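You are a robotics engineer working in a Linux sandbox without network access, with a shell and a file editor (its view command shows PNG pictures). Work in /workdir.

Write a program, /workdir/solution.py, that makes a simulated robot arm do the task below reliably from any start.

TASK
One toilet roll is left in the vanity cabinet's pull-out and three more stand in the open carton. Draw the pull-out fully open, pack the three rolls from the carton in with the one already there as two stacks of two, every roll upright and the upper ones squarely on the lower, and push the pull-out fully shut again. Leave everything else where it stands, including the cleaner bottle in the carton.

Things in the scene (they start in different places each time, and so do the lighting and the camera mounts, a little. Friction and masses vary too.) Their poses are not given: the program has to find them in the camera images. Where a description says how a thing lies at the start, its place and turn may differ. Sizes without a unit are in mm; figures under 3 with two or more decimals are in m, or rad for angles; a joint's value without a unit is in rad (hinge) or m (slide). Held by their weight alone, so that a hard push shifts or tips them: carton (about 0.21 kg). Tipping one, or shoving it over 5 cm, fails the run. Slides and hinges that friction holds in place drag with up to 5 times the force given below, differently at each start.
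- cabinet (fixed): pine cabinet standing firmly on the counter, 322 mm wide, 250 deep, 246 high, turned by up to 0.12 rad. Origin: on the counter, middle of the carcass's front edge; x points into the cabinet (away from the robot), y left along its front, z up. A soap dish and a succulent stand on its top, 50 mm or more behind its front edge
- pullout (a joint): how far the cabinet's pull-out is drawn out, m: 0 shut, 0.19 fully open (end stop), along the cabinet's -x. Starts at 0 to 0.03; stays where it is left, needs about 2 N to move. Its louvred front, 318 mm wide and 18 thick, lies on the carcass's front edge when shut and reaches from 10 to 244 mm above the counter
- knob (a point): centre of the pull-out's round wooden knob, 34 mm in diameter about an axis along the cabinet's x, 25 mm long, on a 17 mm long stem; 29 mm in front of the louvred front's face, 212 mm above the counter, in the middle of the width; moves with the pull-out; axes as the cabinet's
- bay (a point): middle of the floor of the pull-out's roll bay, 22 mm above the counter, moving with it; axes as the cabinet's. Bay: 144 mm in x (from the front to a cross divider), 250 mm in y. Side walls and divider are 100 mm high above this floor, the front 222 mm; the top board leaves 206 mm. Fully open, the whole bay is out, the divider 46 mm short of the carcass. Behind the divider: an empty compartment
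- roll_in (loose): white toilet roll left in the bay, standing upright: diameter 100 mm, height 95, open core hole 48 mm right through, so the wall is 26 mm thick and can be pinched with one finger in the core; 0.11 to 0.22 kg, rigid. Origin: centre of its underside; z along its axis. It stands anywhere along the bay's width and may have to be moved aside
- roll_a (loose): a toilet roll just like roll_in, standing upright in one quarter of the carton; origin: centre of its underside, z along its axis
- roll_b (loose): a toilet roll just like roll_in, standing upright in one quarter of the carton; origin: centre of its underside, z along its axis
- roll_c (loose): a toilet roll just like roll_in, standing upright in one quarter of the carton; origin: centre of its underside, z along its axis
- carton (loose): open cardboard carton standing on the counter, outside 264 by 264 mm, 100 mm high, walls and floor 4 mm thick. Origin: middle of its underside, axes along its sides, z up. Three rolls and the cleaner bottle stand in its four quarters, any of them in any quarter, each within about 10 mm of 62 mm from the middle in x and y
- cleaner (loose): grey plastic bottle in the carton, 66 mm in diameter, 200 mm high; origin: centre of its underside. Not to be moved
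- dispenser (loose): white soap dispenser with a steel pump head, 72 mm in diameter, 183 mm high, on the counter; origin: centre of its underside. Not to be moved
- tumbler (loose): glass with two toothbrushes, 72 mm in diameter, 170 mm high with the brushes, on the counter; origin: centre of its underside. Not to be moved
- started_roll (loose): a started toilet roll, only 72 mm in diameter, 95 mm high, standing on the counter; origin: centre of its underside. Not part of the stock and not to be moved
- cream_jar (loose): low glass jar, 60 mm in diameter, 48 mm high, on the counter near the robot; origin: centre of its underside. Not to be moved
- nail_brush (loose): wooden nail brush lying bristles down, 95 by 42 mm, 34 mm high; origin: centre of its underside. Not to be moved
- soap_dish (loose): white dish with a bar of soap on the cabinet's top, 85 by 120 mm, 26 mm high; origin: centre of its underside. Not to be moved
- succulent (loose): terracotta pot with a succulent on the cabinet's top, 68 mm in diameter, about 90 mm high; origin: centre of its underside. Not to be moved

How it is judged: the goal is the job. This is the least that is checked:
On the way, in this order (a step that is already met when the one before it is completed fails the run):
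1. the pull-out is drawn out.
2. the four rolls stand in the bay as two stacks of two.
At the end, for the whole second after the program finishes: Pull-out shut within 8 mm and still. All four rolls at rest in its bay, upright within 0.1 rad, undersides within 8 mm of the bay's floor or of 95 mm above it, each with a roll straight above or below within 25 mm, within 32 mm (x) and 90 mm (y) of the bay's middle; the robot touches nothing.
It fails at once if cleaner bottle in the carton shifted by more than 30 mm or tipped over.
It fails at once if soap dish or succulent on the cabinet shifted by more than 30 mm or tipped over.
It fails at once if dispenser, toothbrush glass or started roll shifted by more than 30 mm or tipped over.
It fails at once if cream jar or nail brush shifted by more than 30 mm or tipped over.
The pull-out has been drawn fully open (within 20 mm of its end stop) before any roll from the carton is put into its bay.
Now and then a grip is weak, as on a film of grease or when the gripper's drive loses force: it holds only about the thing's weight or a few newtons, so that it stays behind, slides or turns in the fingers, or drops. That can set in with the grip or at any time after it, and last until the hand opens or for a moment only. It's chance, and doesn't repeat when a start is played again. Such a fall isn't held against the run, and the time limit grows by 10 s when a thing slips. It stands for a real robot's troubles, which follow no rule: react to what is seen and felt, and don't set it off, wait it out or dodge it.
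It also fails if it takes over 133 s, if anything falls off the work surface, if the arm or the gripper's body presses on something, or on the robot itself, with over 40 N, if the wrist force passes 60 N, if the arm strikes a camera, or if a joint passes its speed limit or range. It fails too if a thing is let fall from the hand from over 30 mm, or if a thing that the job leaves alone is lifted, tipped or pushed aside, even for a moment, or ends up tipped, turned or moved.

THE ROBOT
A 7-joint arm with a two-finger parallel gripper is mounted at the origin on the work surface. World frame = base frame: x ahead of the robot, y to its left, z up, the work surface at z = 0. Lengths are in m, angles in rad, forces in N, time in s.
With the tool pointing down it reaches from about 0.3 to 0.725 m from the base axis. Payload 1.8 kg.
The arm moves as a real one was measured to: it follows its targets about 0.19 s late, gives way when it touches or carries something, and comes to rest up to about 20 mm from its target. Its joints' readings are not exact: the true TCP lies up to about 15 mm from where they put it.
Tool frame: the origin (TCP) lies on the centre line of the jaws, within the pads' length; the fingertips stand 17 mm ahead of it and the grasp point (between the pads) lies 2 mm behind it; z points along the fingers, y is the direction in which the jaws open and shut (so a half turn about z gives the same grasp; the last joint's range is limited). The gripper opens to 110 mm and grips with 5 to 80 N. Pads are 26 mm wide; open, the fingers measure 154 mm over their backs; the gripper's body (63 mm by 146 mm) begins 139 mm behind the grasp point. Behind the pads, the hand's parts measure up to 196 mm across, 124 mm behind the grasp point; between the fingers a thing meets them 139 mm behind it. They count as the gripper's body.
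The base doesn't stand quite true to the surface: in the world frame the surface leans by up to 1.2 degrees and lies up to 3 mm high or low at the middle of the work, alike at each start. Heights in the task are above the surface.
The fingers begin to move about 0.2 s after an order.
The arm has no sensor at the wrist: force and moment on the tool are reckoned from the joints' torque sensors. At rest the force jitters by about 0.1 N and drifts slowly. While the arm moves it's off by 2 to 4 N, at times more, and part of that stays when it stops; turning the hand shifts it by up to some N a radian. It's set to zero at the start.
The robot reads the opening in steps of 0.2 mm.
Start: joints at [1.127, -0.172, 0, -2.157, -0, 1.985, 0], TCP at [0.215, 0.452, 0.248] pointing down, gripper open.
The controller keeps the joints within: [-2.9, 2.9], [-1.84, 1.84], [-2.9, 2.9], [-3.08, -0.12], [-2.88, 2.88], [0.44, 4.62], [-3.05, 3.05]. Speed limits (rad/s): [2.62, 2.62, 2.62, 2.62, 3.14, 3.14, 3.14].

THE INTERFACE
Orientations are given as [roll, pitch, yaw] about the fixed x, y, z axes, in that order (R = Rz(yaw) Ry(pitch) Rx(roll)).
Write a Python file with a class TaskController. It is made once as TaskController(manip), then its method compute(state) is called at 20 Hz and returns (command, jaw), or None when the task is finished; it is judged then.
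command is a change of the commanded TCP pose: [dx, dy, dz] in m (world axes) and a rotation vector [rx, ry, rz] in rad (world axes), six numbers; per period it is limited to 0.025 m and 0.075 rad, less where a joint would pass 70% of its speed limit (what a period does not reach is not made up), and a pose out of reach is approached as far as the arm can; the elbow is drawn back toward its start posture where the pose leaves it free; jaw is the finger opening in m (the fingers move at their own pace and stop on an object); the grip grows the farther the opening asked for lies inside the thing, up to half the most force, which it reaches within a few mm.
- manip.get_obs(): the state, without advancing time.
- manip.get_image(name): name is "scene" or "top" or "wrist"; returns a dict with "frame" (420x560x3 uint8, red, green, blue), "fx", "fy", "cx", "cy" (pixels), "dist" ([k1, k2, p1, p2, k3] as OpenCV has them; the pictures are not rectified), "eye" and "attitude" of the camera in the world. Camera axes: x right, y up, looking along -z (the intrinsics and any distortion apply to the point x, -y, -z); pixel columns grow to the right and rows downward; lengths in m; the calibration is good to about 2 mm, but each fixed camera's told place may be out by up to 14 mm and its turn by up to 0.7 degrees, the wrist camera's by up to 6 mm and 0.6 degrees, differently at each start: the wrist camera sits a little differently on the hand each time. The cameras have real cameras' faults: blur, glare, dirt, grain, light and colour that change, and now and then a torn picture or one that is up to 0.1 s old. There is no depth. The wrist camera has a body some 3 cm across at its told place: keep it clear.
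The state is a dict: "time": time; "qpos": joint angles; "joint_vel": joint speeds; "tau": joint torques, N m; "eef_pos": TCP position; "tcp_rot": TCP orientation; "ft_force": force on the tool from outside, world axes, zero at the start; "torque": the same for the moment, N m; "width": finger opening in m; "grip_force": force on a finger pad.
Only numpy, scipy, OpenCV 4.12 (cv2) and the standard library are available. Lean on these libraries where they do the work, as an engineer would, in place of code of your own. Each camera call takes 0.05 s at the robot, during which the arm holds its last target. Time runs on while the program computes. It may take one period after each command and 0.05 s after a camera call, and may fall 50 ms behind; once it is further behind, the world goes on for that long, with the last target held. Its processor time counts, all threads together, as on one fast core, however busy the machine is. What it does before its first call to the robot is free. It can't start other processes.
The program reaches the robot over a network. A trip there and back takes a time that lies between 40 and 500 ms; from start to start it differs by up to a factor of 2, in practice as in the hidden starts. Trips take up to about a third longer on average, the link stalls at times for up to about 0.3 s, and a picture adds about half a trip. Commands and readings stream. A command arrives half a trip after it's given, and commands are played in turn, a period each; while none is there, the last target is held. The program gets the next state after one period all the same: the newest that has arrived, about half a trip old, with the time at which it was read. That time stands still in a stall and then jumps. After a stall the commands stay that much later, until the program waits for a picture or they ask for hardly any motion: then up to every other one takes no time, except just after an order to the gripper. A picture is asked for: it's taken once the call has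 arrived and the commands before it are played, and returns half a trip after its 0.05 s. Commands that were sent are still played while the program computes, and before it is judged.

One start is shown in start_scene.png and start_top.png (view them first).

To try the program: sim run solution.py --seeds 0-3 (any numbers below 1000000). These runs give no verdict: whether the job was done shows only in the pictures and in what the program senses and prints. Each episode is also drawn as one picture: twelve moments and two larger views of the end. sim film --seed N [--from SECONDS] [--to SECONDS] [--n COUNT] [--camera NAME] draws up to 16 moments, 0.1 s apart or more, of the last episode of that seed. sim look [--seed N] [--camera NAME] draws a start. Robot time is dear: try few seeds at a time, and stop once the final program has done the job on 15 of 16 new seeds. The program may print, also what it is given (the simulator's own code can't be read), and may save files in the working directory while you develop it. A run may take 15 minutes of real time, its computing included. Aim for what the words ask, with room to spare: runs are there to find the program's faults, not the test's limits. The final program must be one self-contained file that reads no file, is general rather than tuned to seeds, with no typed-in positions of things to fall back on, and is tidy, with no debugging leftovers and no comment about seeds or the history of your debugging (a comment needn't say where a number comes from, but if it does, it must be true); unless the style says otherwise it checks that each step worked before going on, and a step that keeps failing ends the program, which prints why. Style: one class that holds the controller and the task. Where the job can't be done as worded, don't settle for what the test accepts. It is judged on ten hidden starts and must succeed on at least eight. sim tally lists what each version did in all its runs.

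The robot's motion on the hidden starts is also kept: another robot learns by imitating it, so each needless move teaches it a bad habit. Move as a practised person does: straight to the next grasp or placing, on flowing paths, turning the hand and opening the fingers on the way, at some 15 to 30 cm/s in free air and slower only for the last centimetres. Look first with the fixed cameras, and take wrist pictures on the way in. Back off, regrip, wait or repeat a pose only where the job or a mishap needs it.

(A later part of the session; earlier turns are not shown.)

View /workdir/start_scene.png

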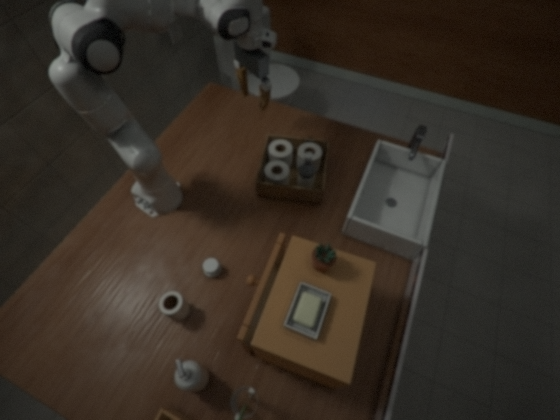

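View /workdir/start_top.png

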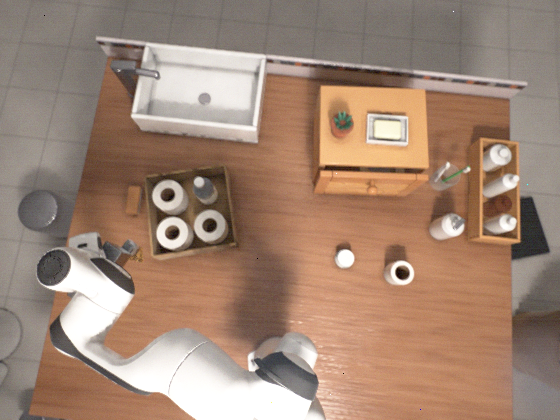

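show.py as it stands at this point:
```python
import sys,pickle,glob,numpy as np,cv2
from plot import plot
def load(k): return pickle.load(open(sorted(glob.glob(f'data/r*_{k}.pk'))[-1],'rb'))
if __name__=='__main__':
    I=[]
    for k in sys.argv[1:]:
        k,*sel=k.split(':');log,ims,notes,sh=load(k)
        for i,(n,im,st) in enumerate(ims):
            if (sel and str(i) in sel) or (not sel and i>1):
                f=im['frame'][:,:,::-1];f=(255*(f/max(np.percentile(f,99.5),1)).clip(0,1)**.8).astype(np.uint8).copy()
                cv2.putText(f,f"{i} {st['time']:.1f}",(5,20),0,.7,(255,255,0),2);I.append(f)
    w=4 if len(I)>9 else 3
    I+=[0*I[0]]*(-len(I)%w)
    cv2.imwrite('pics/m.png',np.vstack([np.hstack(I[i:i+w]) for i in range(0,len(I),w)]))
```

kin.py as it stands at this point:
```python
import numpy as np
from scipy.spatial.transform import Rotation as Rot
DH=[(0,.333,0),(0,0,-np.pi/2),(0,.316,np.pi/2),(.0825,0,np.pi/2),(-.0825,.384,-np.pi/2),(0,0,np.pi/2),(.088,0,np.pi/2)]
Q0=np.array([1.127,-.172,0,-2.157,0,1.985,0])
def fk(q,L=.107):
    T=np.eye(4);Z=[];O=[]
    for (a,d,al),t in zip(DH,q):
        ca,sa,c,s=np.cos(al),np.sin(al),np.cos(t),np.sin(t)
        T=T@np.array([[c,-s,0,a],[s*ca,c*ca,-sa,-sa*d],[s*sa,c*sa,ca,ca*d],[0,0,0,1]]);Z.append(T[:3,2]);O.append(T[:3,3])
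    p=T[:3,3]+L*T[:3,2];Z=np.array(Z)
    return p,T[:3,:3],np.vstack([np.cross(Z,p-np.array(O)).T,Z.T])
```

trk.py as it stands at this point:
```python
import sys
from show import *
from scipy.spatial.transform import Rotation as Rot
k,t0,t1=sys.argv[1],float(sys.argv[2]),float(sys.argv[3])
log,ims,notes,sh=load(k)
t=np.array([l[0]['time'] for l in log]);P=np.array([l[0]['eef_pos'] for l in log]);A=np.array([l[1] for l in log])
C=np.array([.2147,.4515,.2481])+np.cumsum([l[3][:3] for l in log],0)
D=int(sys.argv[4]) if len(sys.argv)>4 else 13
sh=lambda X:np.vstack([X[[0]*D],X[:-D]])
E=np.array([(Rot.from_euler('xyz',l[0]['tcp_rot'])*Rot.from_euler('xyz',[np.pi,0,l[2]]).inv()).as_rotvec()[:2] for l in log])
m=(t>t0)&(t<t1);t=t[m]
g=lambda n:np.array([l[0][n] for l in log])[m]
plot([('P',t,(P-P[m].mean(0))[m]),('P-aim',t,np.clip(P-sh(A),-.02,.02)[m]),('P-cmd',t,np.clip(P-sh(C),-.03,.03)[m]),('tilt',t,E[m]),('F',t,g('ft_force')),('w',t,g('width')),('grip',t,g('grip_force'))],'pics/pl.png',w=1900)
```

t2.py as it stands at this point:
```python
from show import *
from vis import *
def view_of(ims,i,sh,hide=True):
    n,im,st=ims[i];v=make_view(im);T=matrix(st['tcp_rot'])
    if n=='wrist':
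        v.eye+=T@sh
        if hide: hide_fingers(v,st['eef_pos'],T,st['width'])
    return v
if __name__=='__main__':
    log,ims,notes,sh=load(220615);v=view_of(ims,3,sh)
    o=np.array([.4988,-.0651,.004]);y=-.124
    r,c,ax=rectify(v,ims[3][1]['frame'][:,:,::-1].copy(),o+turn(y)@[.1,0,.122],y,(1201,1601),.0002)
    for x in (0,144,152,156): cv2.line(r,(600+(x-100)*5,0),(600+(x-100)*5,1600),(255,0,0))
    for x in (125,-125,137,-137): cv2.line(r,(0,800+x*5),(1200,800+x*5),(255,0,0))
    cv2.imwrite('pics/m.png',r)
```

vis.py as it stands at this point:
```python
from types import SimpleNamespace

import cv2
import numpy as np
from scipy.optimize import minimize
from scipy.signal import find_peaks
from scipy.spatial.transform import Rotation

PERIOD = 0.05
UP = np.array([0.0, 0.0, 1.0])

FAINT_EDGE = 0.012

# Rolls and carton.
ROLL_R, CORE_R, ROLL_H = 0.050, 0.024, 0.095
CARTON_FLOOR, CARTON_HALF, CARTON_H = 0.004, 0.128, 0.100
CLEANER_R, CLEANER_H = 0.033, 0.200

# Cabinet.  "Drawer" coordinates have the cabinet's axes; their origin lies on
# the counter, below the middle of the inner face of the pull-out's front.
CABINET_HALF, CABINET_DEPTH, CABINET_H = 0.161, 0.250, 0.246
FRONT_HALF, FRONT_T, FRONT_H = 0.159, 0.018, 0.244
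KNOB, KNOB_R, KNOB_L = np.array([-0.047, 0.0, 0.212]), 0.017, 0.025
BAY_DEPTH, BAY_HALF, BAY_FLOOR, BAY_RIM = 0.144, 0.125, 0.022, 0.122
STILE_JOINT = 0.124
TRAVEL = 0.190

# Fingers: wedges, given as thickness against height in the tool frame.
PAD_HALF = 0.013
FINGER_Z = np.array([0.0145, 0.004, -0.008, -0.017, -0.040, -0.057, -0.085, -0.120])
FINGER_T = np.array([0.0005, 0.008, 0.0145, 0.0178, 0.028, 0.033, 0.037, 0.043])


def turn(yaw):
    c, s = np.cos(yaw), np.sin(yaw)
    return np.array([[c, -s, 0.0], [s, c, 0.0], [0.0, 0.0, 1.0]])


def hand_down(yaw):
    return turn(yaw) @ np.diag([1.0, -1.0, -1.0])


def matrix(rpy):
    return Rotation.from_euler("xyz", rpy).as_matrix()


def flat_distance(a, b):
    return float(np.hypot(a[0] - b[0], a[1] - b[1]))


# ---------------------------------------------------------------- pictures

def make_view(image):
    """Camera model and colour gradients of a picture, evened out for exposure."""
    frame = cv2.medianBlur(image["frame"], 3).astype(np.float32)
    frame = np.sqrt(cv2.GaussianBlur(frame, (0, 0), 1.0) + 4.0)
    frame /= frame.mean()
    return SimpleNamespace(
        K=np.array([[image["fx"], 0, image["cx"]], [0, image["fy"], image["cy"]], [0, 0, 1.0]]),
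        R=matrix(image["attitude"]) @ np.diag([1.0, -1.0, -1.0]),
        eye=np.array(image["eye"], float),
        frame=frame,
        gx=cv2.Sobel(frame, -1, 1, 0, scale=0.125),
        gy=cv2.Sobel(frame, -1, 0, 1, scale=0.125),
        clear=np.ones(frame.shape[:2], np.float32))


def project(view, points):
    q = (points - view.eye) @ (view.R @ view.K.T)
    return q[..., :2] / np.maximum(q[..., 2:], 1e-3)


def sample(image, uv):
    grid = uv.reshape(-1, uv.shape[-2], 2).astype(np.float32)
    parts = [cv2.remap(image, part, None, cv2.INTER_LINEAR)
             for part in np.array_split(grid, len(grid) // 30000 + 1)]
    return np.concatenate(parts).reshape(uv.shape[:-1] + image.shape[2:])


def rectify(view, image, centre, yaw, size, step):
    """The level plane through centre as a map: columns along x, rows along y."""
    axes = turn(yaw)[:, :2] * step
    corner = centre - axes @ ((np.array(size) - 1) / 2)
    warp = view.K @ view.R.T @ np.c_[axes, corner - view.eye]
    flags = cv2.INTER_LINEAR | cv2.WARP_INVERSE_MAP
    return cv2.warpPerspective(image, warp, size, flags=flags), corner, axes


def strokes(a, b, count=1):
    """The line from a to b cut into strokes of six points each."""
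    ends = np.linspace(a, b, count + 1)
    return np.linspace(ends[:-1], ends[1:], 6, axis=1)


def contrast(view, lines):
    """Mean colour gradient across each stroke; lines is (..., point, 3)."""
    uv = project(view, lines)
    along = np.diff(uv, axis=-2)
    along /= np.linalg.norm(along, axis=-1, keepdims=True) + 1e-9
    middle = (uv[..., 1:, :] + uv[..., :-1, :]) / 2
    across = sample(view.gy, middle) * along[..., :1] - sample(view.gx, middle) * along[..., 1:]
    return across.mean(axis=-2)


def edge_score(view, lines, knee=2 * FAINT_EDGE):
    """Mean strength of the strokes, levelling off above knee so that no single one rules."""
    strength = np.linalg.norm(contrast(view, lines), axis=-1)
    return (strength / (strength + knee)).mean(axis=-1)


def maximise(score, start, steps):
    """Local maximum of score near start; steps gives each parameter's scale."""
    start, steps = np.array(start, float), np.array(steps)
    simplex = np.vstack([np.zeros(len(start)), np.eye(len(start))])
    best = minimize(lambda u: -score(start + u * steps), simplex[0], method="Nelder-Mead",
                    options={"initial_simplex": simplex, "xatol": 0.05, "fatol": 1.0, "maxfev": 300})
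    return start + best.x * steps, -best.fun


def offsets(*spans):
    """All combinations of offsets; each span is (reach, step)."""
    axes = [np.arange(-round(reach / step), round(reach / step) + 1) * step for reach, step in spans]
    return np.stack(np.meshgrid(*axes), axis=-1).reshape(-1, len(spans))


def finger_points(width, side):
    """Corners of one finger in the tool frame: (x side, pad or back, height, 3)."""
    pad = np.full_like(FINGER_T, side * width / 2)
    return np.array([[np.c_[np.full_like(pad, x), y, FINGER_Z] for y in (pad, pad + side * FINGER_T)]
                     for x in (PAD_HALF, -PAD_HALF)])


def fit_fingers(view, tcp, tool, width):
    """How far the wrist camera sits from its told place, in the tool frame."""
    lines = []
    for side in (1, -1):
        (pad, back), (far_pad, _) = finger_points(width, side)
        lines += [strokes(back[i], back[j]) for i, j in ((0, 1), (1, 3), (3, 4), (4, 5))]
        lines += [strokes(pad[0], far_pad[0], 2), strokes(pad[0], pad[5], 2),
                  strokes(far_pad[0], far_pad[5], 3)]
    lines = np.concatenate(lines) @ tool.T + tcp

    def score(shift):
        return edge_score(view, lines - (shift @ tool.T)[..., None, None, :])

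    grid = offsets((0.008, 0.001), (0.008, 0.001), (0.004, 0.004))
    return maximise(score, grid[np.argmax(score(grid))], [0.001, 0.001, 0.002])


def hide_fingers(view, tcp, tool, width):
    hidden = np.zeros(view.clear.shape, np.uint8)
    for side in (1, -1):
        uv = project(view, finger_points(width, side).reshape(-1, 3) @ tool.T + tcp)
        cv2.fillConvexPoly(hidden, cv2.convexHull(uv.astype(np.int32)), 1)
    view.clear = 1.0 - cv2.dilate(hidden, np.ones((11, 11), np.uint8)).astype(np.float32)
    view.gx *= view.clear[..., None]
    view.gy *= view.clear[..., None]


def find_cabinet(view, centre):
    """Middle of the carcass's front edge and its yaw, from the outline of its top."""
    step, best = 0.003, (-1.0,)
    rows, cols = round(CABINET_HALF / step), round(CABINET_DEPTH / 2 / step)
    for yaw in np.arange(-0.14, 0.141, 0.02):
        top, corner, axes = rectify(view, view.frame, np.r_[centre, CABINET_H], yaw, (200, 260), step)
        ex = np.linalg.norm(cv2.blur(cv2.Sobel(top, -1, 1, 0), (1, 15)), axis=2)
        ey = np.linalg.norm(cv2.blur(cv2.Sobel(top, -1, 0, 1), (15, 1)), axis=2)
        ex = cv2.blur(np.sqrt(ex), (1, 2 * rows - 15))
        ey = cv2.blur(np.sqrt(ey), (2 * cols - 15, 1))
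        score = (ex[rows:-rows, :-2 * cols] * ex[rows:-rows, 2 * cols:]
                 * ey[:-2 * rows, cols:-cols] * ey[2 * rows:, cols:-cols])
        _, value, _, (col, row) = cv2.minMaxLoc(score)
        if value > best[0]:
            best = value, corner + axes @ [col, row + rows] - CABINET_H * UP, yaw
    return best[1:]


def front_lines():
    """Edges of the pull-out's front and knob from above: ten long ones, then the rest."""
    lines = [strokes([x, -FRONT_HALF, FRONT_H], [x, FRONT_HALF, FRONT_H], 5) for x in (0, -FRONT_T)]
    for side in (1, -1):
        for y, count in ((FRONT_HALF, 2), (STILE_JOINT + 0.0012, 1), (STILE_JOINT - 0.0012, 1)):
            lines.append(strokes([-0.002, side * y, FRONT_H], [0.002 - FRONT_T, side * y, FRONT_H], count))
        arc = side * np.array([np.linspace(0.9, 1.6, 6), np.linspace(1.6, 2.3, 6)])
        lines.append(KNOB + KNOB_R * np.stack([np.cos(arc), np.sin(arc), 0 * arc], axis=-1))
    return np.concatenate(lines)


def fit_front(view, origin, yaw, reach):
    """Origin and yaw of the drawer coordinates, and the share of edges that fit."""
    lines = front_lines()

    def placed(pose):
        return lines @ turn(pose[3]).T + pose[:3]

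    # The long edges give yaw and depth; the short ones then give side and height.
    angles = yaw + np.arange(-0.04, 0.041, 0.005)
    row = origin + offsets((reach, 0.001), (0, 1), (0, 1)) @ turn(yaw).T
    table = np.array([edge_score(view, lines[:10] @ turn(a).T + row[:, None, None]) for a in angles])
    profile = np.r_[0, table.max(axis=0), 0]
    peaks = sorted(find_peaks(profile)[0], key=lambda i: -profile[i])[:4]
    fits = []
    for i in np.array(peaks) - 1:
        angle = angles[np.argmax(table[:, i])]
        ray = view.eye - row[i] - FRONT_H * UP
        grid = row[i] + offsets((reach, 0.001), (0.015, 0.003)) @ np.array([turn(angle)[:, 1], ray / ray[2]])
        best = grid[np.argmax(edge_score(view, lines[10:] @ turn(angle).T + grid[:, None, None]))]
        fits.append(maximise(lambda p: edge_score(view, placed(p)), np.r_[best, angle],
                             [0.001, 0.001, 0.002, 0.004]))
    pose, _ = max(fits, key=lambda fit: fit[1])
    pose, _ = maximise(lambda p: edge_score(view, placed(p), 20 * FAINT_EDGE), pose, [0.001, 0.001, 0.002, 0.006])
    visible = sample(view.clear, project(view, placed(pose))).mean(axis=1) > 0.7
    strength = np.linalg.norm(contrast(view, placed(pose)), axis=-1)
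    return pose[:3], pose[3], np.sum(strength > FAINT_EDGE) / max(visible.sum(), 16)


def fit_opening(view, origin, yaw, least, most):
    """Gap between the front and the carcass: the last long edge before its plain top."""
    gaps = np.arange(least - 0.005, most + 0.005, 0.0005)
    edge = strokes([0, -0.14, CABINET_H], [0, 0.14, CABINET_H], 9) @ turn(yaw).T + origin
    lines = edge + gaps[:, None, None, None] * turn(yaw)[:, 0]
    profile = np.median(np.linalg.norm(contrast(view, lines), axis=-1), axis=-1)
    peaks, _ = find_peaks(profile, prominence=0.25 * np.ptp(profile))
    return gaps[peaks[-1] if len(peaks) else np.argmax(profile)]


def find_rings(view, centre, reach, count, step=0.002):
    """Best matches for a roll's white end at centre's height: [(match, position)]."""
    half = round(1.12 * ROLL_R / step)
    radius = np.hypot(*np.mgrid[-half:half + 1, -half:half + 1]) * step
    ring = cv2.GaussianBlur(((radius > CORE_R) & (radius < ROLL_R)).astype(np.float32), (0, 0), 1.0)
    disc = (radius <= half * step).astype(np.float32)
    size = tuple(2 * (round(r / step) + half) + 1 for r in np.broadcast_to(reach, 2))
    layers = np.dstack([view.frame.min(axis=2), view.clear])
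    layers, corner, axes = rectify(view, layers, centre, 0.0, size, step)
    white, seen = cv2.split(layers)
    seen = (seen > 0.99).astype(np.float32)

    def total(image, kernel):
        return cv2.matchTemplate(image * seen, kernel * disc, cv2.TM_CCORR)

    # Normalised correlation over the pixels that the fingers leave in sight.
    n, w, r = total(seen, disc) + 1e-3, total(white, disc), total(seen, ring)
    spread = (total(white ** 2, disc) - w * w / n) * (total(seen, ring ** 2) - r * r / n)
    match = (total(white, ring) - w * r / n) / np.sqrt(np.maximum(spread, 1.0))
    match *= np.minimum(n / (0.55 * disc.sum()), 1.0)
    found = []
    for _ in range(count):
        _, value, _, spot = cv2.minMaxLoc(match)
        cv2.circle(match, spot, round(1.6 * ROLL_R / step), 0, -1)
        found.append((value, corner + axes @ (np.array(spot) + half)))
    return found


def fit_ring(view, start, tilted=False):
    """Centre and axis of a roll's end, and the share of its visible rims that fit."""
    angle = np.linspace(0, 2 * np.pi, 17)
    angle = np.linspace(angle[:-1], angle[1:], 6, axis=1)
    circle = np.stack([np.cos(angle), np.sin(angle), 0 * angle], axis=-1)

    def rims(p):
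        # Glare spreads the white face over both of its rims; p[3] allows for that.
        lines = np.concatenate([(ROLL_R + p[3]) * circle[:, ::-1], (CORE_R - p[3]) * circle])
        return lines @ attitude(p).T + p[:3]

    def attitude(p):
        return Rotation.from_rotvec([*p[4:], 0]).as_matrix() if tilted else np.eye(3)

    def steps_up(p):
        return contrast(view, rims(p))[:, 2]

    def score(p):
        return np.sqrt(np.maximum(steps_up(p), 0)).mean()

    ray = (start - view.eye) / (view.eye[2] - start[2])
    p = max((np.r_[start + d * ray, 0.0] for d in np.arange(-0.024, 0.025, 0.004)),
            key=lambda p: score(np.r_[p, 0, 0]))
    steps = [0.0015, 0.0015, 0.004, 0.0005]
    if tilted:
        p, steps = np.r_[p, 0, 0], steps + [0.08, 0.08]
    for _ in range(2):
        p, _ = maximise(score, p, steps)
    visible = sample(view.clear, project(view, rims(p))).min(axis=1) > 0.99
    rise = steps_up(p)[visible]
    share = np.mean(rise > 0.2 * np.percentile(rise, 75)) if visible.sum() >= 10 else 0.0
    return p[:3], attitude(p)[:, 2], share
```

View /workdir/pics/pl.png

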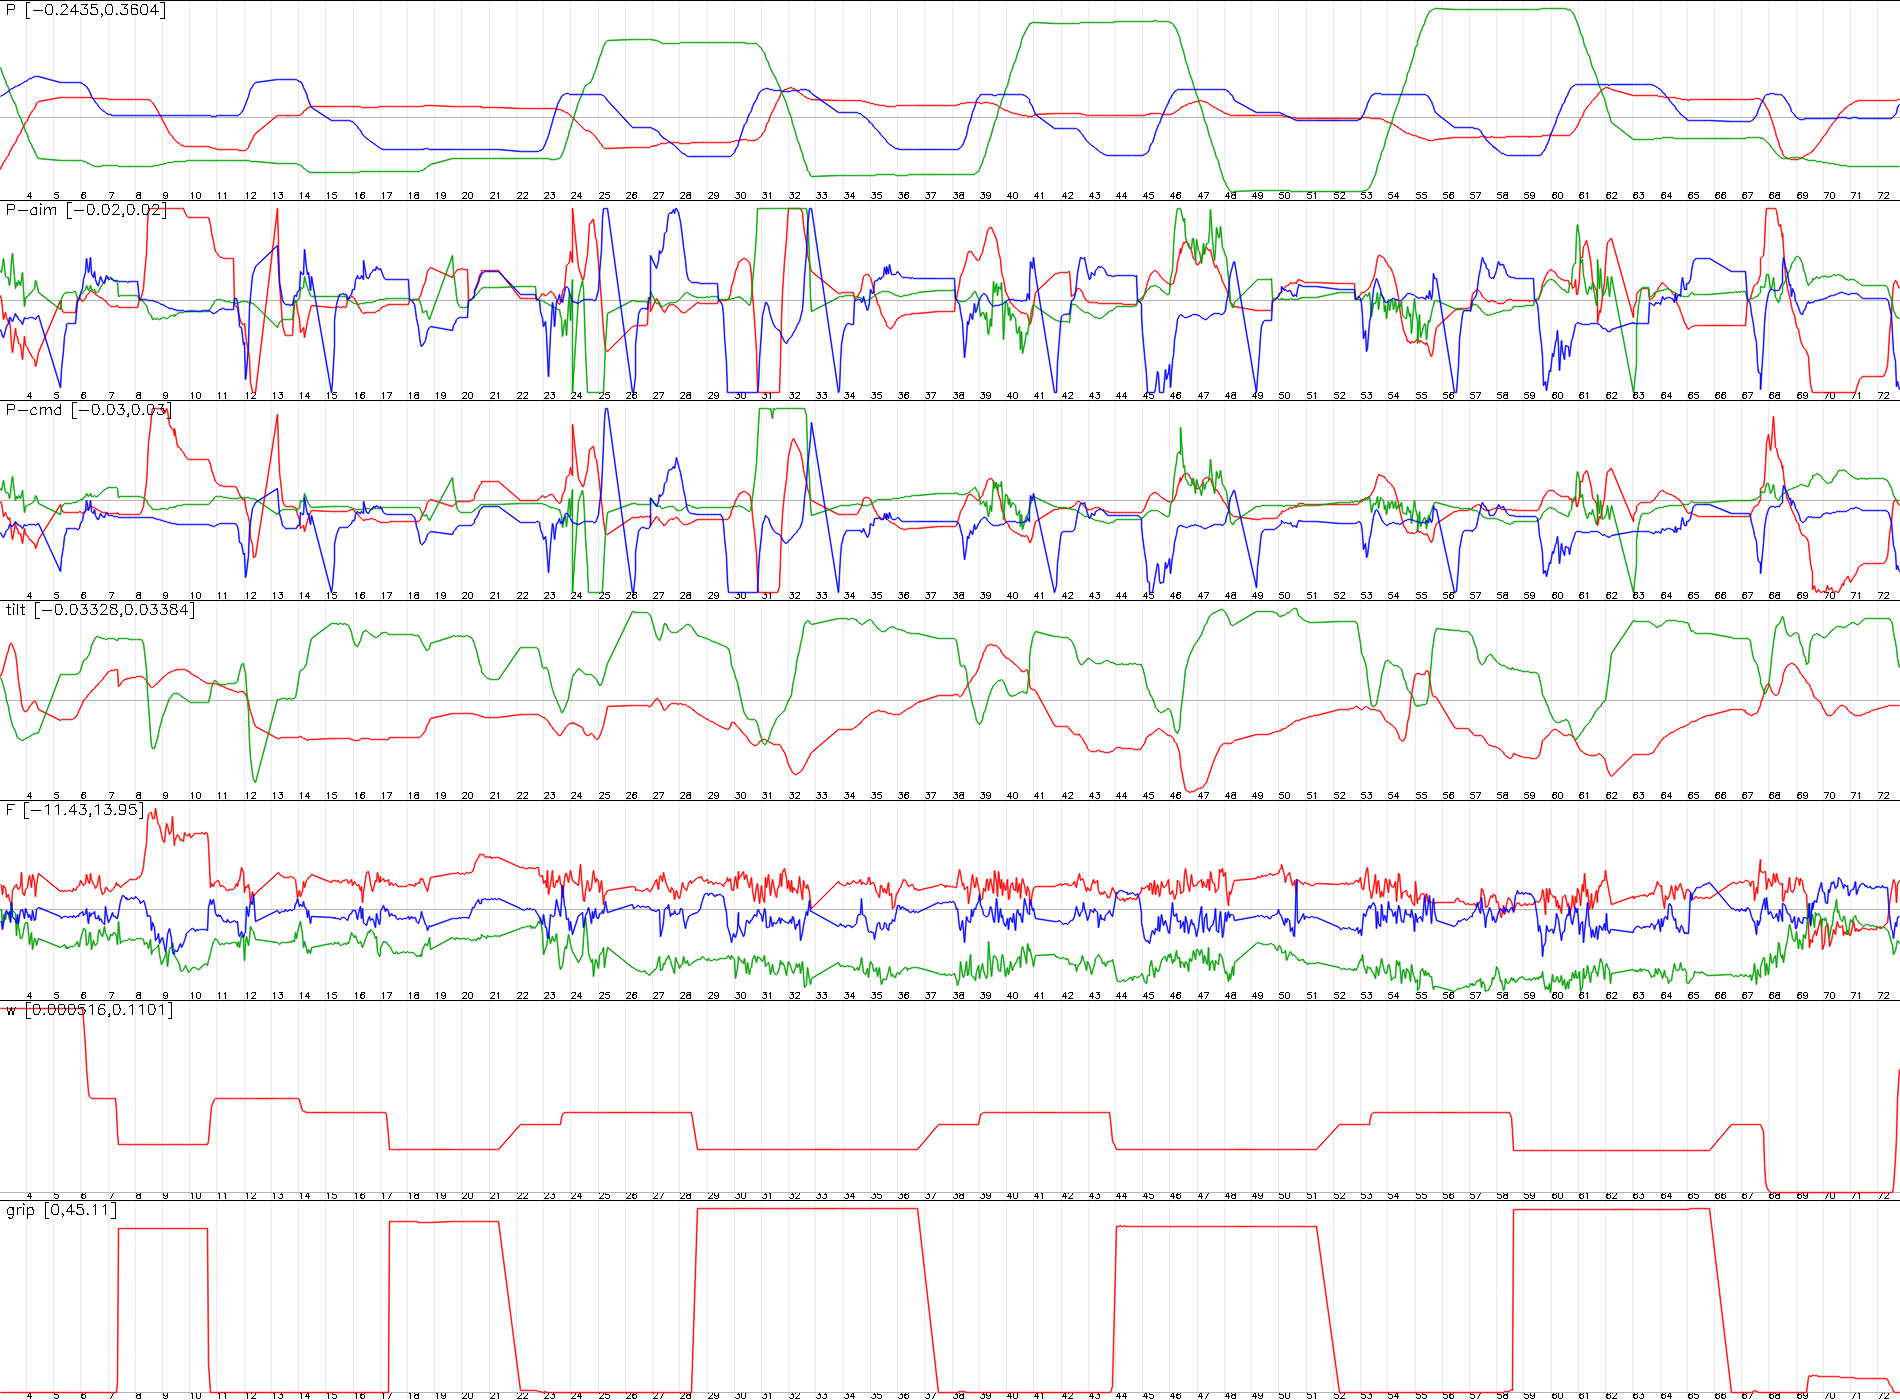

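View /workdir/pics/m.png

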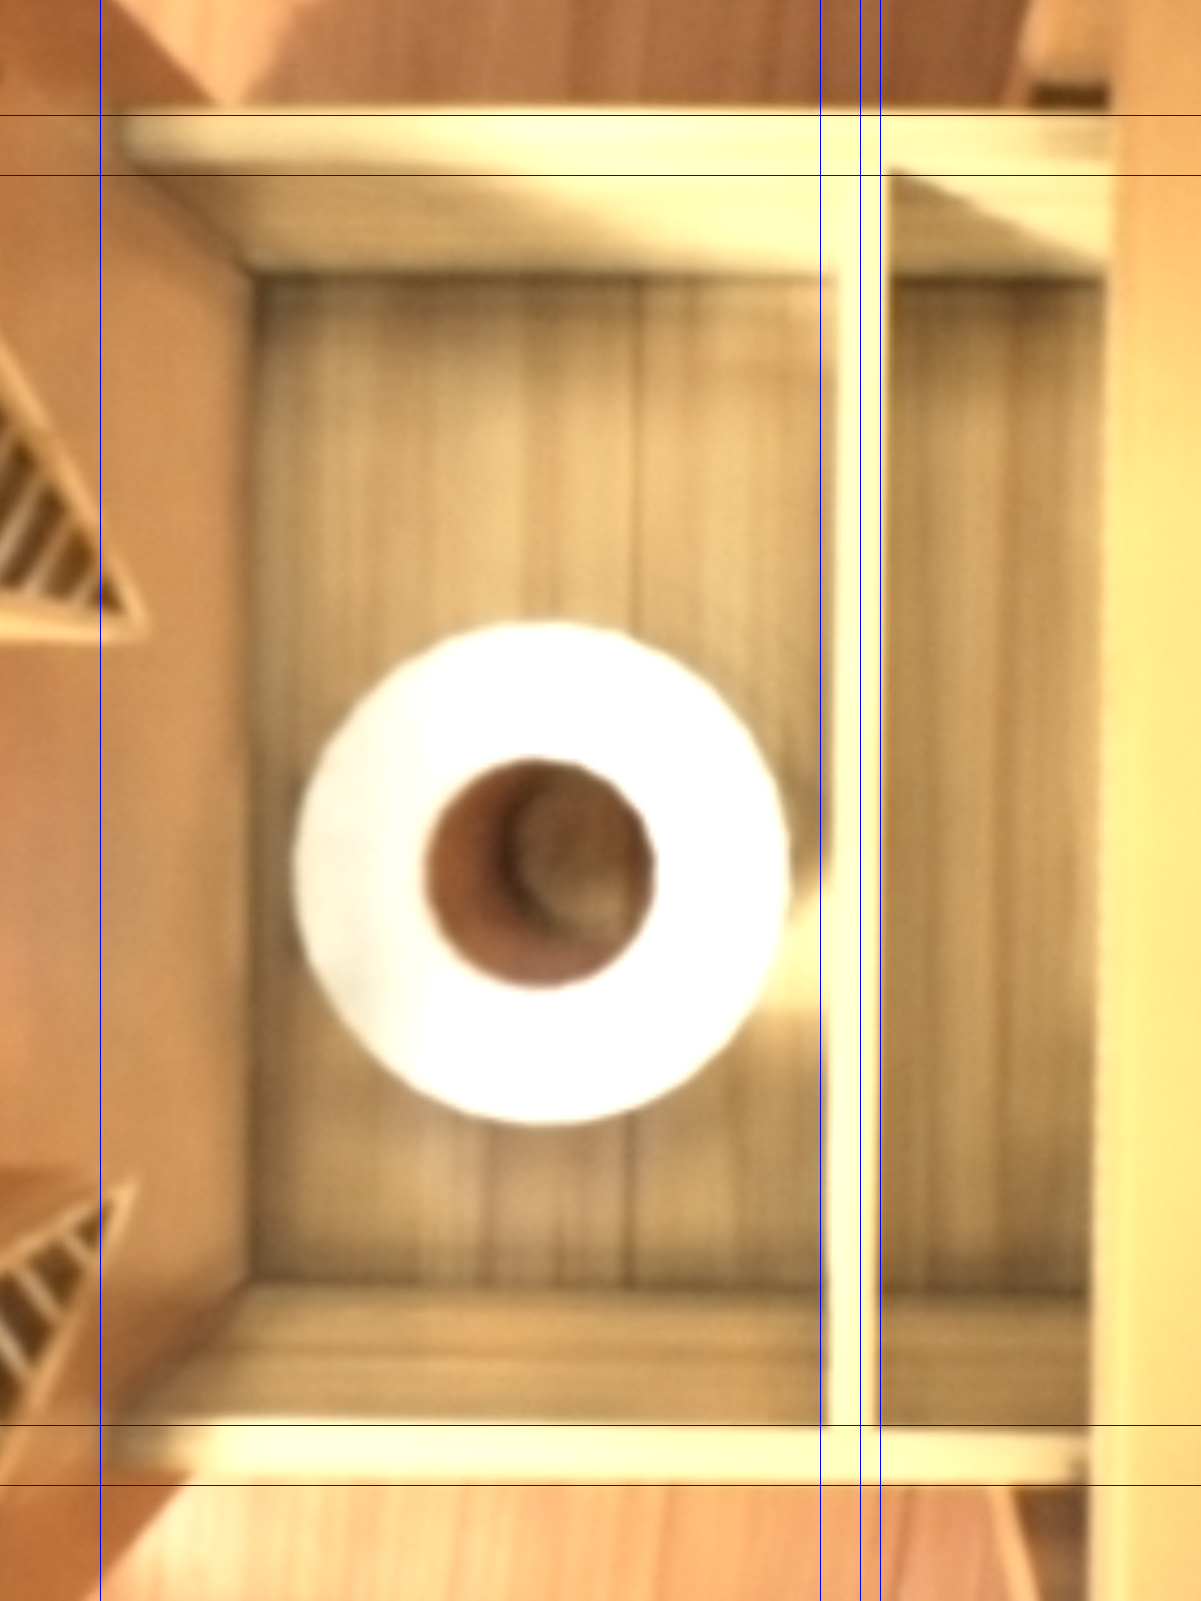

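```bash
cd /workdir; cat > fitf.py <<'E'
from show import *
from kin import *
import sys
np.set_printoptions(precision=4,suppress=True,linewidth=170)
X=[];Y=[];W=[]
def add(sts,C,RC,ok):
    for i in range(30,len(sts)-2):
        st=sts[i]
        if not ok[i] or st['time']==sts[i-1]['time']: continue
        p,R,J=fk(st['qpos'],.3313);v=st['joint_vel'];tw=J@v;sp=np.linalg.norm(tw[:3])
        if sp<.04 or sp>.3: continue
        # nearest on commanded polyline
        a=C[i-26:i-1];b=C[i-25:i];d=b-a;u=np.clip(((p-a)*d).sum(1)/((d*d).sum(1)+1e-12),0,1);q=a+u[:,None]*d
        j=np.argmin(np.linalg.norm(q-p,axis=1)+1e3*(np.linalg.norm(d,axis=1)<1e-4))
        h=d[j]/(np.linalg.norm(d[j])+1e-12)
        if h@tw[:3]/sp<.98: continue
        e=np.r_[p-q[j],.3*(R[:,2]-[0,0,-1])[:2]]
        M=np.zeros((5,6));M[:3,:3]=np.eye(3)-np.outer(h,h);M[3,4]=-.3;M[4,3]=.3
        A=M@J
        X.append(np.hstack([A*np.tanh(v/.02),A*v,A[:,[1,3,5]]]));Y.append(np.r_[M[:3,:3]@e[:3],e[3:]]);W.append(abs(h[2])>.9)
for k in sys.argv[1:]:
    log,ims,notes,sh=load(k);sts=[l[0] for l in log]
    C=np.array([.2147,.4515,.2481])+np.cumsum([l[3][:3] for l in log],0)
    add(sts,C,None,[l[0]['width']>.02 and not(.027<l[0]['width']<.033) for l in log])
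for f in sorted(glob.glob('data/m*.pk')):
    log,ims=pickle.load(open(f,'rb'));add([l[0] for l in log],np.array([l[1] for l in log]),None,[1]*len(log))
X=np.array(X);Y=np.array(Y);W=np.array(W);print(X.shape,W.sum())
for name,cols in (('const',[14,15,16]),('coul',list(range(6))+[14,15,16]),('both',list(range(6))+list(range(7,13))+[14,15,16])):
    A=X[:,:,cols].reshape(-1,len(cols));w=np.linalg.solve(A.T@A+1e-2*np.eye(len(cols)),A.T@Y.ravel());r=Y-X[:,:,cols]@w
    print(name,w,r.std(0),r[W].std(0))
E
python3 fitf.py 220615 192220
```

```text
(665, 5, 17) 289
const [ 0.0084 -0.0064  0.0014] [0.0053 0.0026 0.0016 0.004  0.0037] [0.0033 0.002  0.0003 0.0032 0.0024]
coul [ 0.0102 -0.0034  0.0102 -0.0029 -0.0152 -0.0105  0.0102 -0.0043  0.0018] [0.0035 0.0025 0.0018 0.0029 0.0029] [0.0026 0.0022 0.0003 0.0018 0.0023]
both [-0.0034 -0.0002 -0.0005 -0.0006 -0.0204 -0.0108  0.0624 -0.0513  0.0229 -0.0454  0.0758 -0.0383  0.0131 -0.0011  0.0017] [0.0026 0.0019 0.002  0.0025 0.0026] [0.0023 0.0022 0.0003 0.0017 0.0022]
```

```bash
cd /workdir; cat > vert.py <<'E'
from show import *
import sys
np.set_printoptions(precision=1,suppress=True,linewidth=200)
for k in sys.argv[1:]:
    log,ims,notes,sh=load(k)
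    P=np.array([l[0]['eef_pos'] for l in log]);t=np.array([l[0]['time'] for l in log]);w=np.array([l[0]['width'] for l in log])
    C=np.array([.2147,.4515,.2481])+np.cumsum([l[3][:3] for l in log],0)
    vz=np.array([l[3][2] for l in log])
    for i in range(5,len(log)-40):
        if vz[i]>0 and not vz[i-6:i].any():
            p0=P[i];r=np.r_[p0[:2]/np.hypot(*p0[:2]),0];s=np.cross([0,0,1],r)
            seg=P[i:i+40]-p0;zz=[.003,.01,.02,.03,.05,.07];m=np.maximum.accumulate(seg[:,2])
            print(f'{t[i]:.1f} r={np.hypot(*p0[:2]):.2f} z={p0[2]:.2f} w={w[i]:.3f} e0={(p0-C[i-1])@r*1e3:.1f}',np.interp(zz,m,seg@r)*1e3,np.interp(zz,m,seg@s)*1e3)
E
python3 vert.py 220615 192220; python3 trk.py 220615 58 72
```

View /workdir/pics/pl.png

```text
1.5 r=0.50 z=0.24 w=0.110 e0=1.5 [ -11.   -25.6  -46.1  -69.4 -135.9 -162.4] [ -42.1  -78.3 -120.1 -162.7 -278.9 -325.9]
7.5 r=0.61 z=0.22 w=0.029 e0=-4.7 [-133.7 -133.7 -133.7 -133.7 -133.7 -133.7] [-0.6 -0.6 -0.6 -0.6 -0.6 -0.6]
11.0 r=0.45 z=0.22 w=0.056 e0=5.3 [-3.  -4.6 -5.  -3.9  1.   9.8] [-0.9 -1.  -1.  -1.  -0.9 -0.5]
17.5 r=0.59 z=0.11 w=0.026 e0=-6.7 [-6.5 -6.5 -6.5 -6.5 -6.5 -6.5] [40.6 40.6 40.6 40.6 40.6 40.6]
21.4 r=0.58 z=0.11 w=0.026 e0=6.1 [-4.7 -4.9 -5.1 -5.  -4.5 -4.1] [-0.4 -0.5 -0.7 -0.9 -1.1 -1.3]
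37.5 r=0.59 z=0.11 w=0.041 e0=-9.0 [3.  5.4 6.5 7.2 8.8 9.9] [0.3 0.5 0.8 1.  1.4 1.8]
44.2 r=0.68 z=0.09 w=0.026 e0=-7.0 [2.1 4.3 5.4 6.1 6.8 7. ] [ 0.1 -0.4 -0.7 -0.9 -1.1 -1.2]
51.4 r=0.57 z=0.21 w=0.026 e0=-0.8 [ 0.4  1.1  1.   0.8  0.2 -2.4] [ 1.4  1.7  2.   2.7  5.5 13.5]
58.8 r=0.65 z=0.09 w=0.025 e0=-7.2 [2.1 4.5 5.8 6.6 7.6 7.9] [-0.2 -0.5 -0.7 -0.9 -1.1 -1.1]
62.2 r=0.64 z=0.32 w=0.025 e0=23.8 [-38.5 -38.5 -38.5 -38.5 -38.5 -38.5] [-47.2 -47.2 -47.2 -47.2 -47.2 -47.2]
65.8 r=0.60 z=0.21 w=0.025 e0=-5.3 [ 2.6  3.2  3.4  3.2  1.4 -7. ] [ 0.9  1.1  1.2  1.2  0.7 -2.6]
1.4 r=0.50 z=0.24 w=0.110 e0=2.9 [ -17.1  -34.6  -58.2  -86.6 -159.7 -212.3] [ -38.7  -68.5 -102.3 -138.2 -234.1 -298.9]
```

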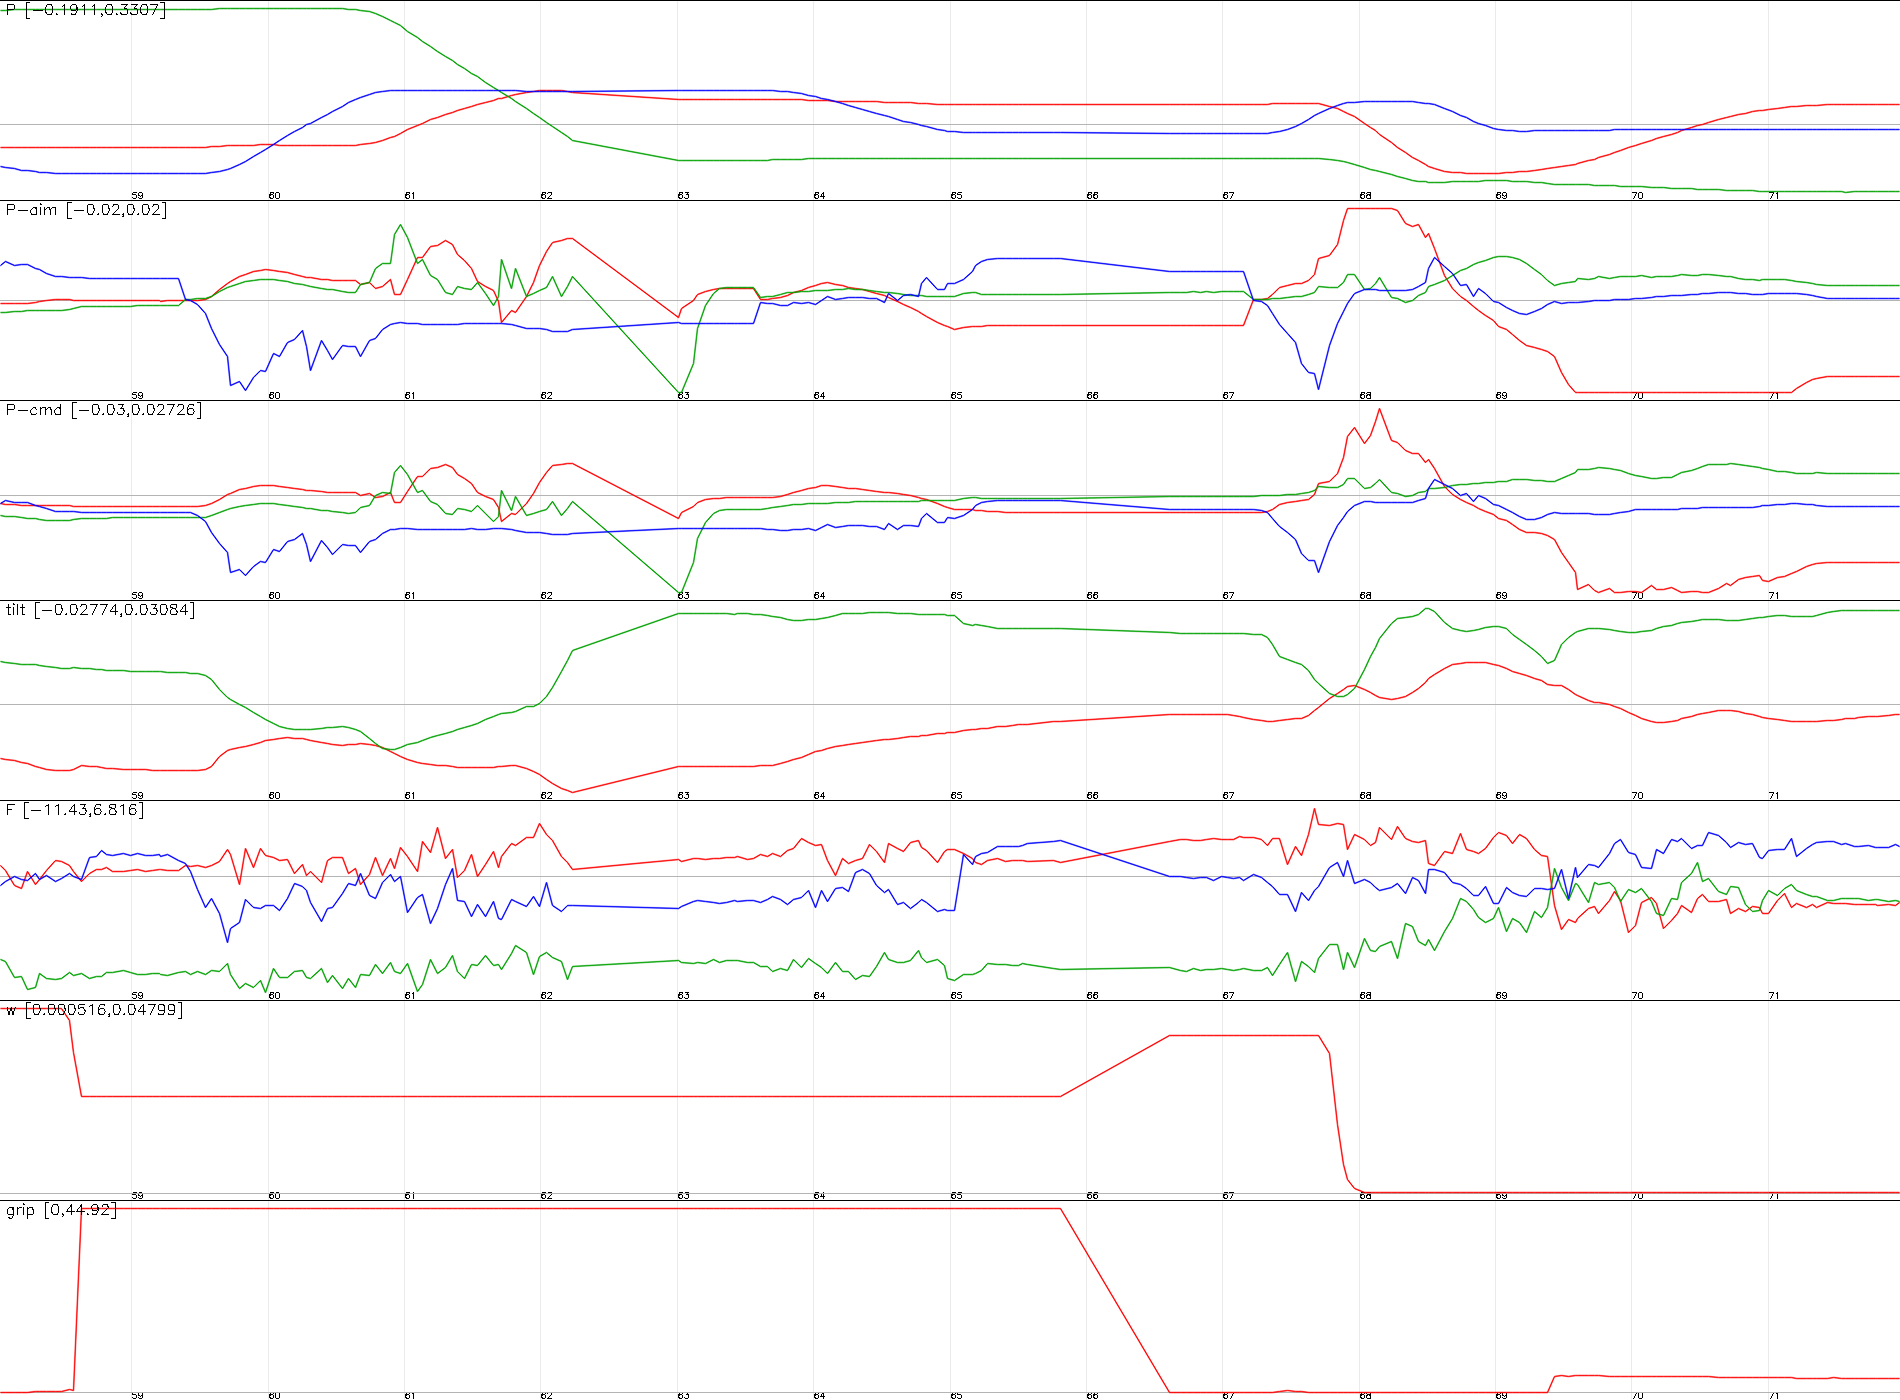

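```bash
cd /workdir; python3 - <<'E'
s=open('vis.py').read()
a=s.index('def fit_fingers');b=s.index('def hide_fingers')
s=s[:a]+'''def remount(view, tool, error):
    """The wrist view corrected by a shift in the tool frame and a roll about its own axis."""
    return SimpleNamespace(**{**vars(view), "eye": view.eye + tool @ error[:3], "R": view.R @ turn(error[3])})


def fit_fingers(view, tcp, tool, width):
    """The wrist camera's mounting error, from the outline of the open fingers."""
    lines = []
    for side in (1, -1):
        (pad, back), (far_pad, _) = finger_points(width, side)
        lines += [strokes(back[i], back[j]) for i, j in ((0, 1), (1, 3), (3, 4), (4, 5))]
        lines += [strokes(pad[0], far_pad[0], 3), strokes(far_pad[0], far_pad[5], 4)]
    lines = np.concatenate(lines) @ tool.T + tcp
    grid = offsets((0.008, 0.001), (0.008, 0.001), (0.006, 0.003))
    coarse = edge_score(view, lines - (grid @ tool.T)[:, None, None])
    fits = [maximise(lambda e: edge_score(remount(view, tool, e), lines, SHARP), np.r_[grid[i], 0.0],
                     [0.001, 0.001, 0.002, 0.006]) for i in np.argsort(coarse)[-3:]]
    return max(fits, key=lambda fit: fit[1])[0]


'''+s[b:]
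s=s.replace("20 * FAINT_EDGE","SHARP").replace("FAINT_EDGE = 0.012\n","FAINT_EDGE, SHARP = 0.012, 0.15\n")
a=s.index('def fit_opening')
s=s[:a]+'''def bay_lines():
    """Edges of the tops of the bay's side walls and divider, in drawer coordinates."""
    lines = [strokes([x, -0.12, BAY_RIM], [x, 0.12, BAY_RIM], 6) for x in (BAY_DEPTH, BAY_DEPTH + DIVIDER_T)]
    lines += [strokes([0.015, side * y, BAY_RIM], [0.175, side * y, BAY_RIM], 4)
              for y in (BAY_HALF, BAY_HALF + WALL_T) for side in (1, -1)]
    return np.concatenate(lines)


def fit_bay(view, origin, yaw, reach, with_height):
    """Origin of the drawer coordinates, and how many strokes of the bay's rims fit."""
    lines = bay_lines() @ turn(yaw).T
    grid = origin + offsets((reach, 0.0015), (reach, 0.0015), (0.009 * with_height, 0.003))
    best = grid[np.argmax(edge_score(view, lines + grid[:, None, None]))]
    origin, _ = maximise(lambda p: edge_score(view, lines + p, SHARP), best, [0.001, 0.001, 0.002 * with_height])
    fits = np.linalg.norm(contrast(view, lines + origin), axis=-1) > FAINT_EDGE
    return origin, min(fits[:12].sum(), fits[12:].sum())


'''+s[a:]
s=s.replace("STILE_JOINT = 0.124","STILE_JOINT, WALL_T, DIVIDER_T = 0.124, 0.012, 0.010")
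a=s.index('def fit_ring')
s=s[:a]+'''def fit_ring(view, start, leeway=1.0):
    """Centre of an upright roll's top, and the share of its visible rims that fit.

    leeway is how far sideways from start the centre may well be.
    """
    angle = np.linspace(0, 2 * np.pi, 17)
    angle = np.linspace(angle[:-1], angle[1:], 6, axis=1)
    circle = np.stack([np.cos(angle), np.sin(angle), 0 * angle], axis=-1)

    def rims(p):
        # Glare spreads the white face over both of its rims; p[3] allows for that.
        return np.concatenate([(ROLL_R + p[3]) * circle[:, ::-1], (CORE_R - p[3]) * circle]) + p[:3]

    def rise(p):
        return contrast(view, rims(p))[:, 2]

    def score(p):
        doubt = (flat_distance(p, start) / leeway) ** 2 + (p[3] / 0.002) ** 2
        return np.sqrt(np.maximum(rise(p), 0)).mean() / (1 + 0.05 * doubt)

    ray = (start - view.eye) / (view.eye[2] - start[2]) if leeway > 0.01 else -UP
    p = max((np.r_[start + d * ray, 0.0] for d in np.arange(-0.024, 0.033, 0.002)), key=score)
    for _ in range(2):
        p, _ = maximise(score, p, [0.0015, 0.0015, 0.003, 0.0005])
    seen = rise(p)[sample(view.clear, project(view, rims(p))).min(axis=1) > 0.99]
    return p[:3], np.mean(seen > 0.15 * np.percentile(seen, 75) + 0.003) if len(seen) >= 10 else 0.0
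'''
open('vis.py','w').write(s)
E
cat > t2.py <<'E'
from show import *
from vis import *
import time
np.set_printoptions(precision=1,suppress=True,linewidth=160)
def view_of(ims,i,sh,hide=True):
    n,im,st=ims[i][:3];v=make_view(im);T=matrix(st['tcp_rot'])
    if n=='wrist':
        v=remount(v,T,sh)
        if hide: hide_fingers(v,st['eef_pos'],T,st['width'])
    return v
def ff(x):
    st=x[2];return fit_fingers(make_view(x[1]),st['eef_pos'],matrix(st['tcp_rot']),st['width'])
if __name__=='__main__':
  for f,k in zip(sorted(glob.glob('data/m*.pk')),(220615,192220)):
    ims=pickle.load(open(f,'rb'))[1];log,im2,notes,sh=load(k)
    for x in ims[1:4]+im2[2:3]+im2[16:]: t=time.time();print(ff(x)*1e3,time.time()-t)
    sh=ff(im2[2]);o,y,q=fit_front(view_of(im2,2,sh),*[(np.array([.654,-.0826,0]),-.12),(np.array([.577,-.12,0]),.1)][k<2e5],.045);print(o*1e3,y,q)
    o=o-.16*turn(y)[:,0];o,q=fit_bay(view_of(im2,3,sh),o,y,.02,True);print('bay',o*1e3,q)
    for i in range(4,min(len(im2),16)):
        v=view_of(im2,i,sh);st=im2[i][2];T=matrix(st['tcp_rot'])
        if i not in(7,10,13): o2,q=fit_bay(v,o,y,.012,False);print(i,'bay',(o2-o)*1e3,q)
        if st['width']<.045:
            side={5:1,6:1,8:-1,9:-1,11:1,12:1,14:-1,15:-1}[i];e=st['eef_pos']+T@[0,-side*.035,-.015];p,q=fit_ring(v,e,.003);print('    held',(p-e)@T*1e3,q)
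E
python3 t2.py
```

```text
[ 4.5 -1.7  1.2  5.7] 0.08910417556762695
[ 4.7 -1.2  0.  12.6] 0.06569576263427734
[ 3.8 -1.6  0.4  2.3] 0.0674891471862793
[ 6.5 -3.4 -2.5  8.7] 0.06824946403503418
[ 5.5 -1.4  7.5  4.2] 0.06793522834777832
[653.8 -83.6   7.5] -0.1294245236944403 0.9545454545454546
bay [500.6 -67.2   6.2] 12
4 bay [-0.6  4.5  0. ] 10
5 bay [0.  7.2 0. ] 6
    held [ 1.3 -3.7  0.9] 0.9230769230769231
6 bay [ 2.6 -3.   0. ] 3
    held [ 2.6 -2.7  4.7] 0.4375
8 bay [-0.1  2.3  0. ] 7
    held [ 0.5  0.6 -0.1] 1.0
9 bay [-0.2  6.5  0. ] 5
    held [0.4 0.5 0.8] 1.0
11 bay [-1.   0.7  0. ] 11
    held [ 0.8 -1.9 -0.4] 0.9166666666666666
12 bay [-2.1 -0.   0. ] 9
    held [ 1.1 -2.1  0.1] 1.0
14 bay [ 3.1 -2.1  0. ] 9
    held [4.6 1.9 0.2] 0.9285714285714286
15 bay [1.4 3.8 0. ] 5
    held [-0.5  1.2 -1.9] 0.875
[2.7 3.3 0.7 3.1] 0.057039499282836914
[ 3.5  3.9 -0.6  3.7] 0.05705094337463379
[ 3.1  3.6 -0.8 -1.6] 0.05507159233093262
[ 3.7  3.1 -1.9 -1.3] 0.05612468719482422
[ 576.6 -120.2    7.8] 0.10949816483624415 1.0
bay [ 412.  -143.2    2.8] 12
```

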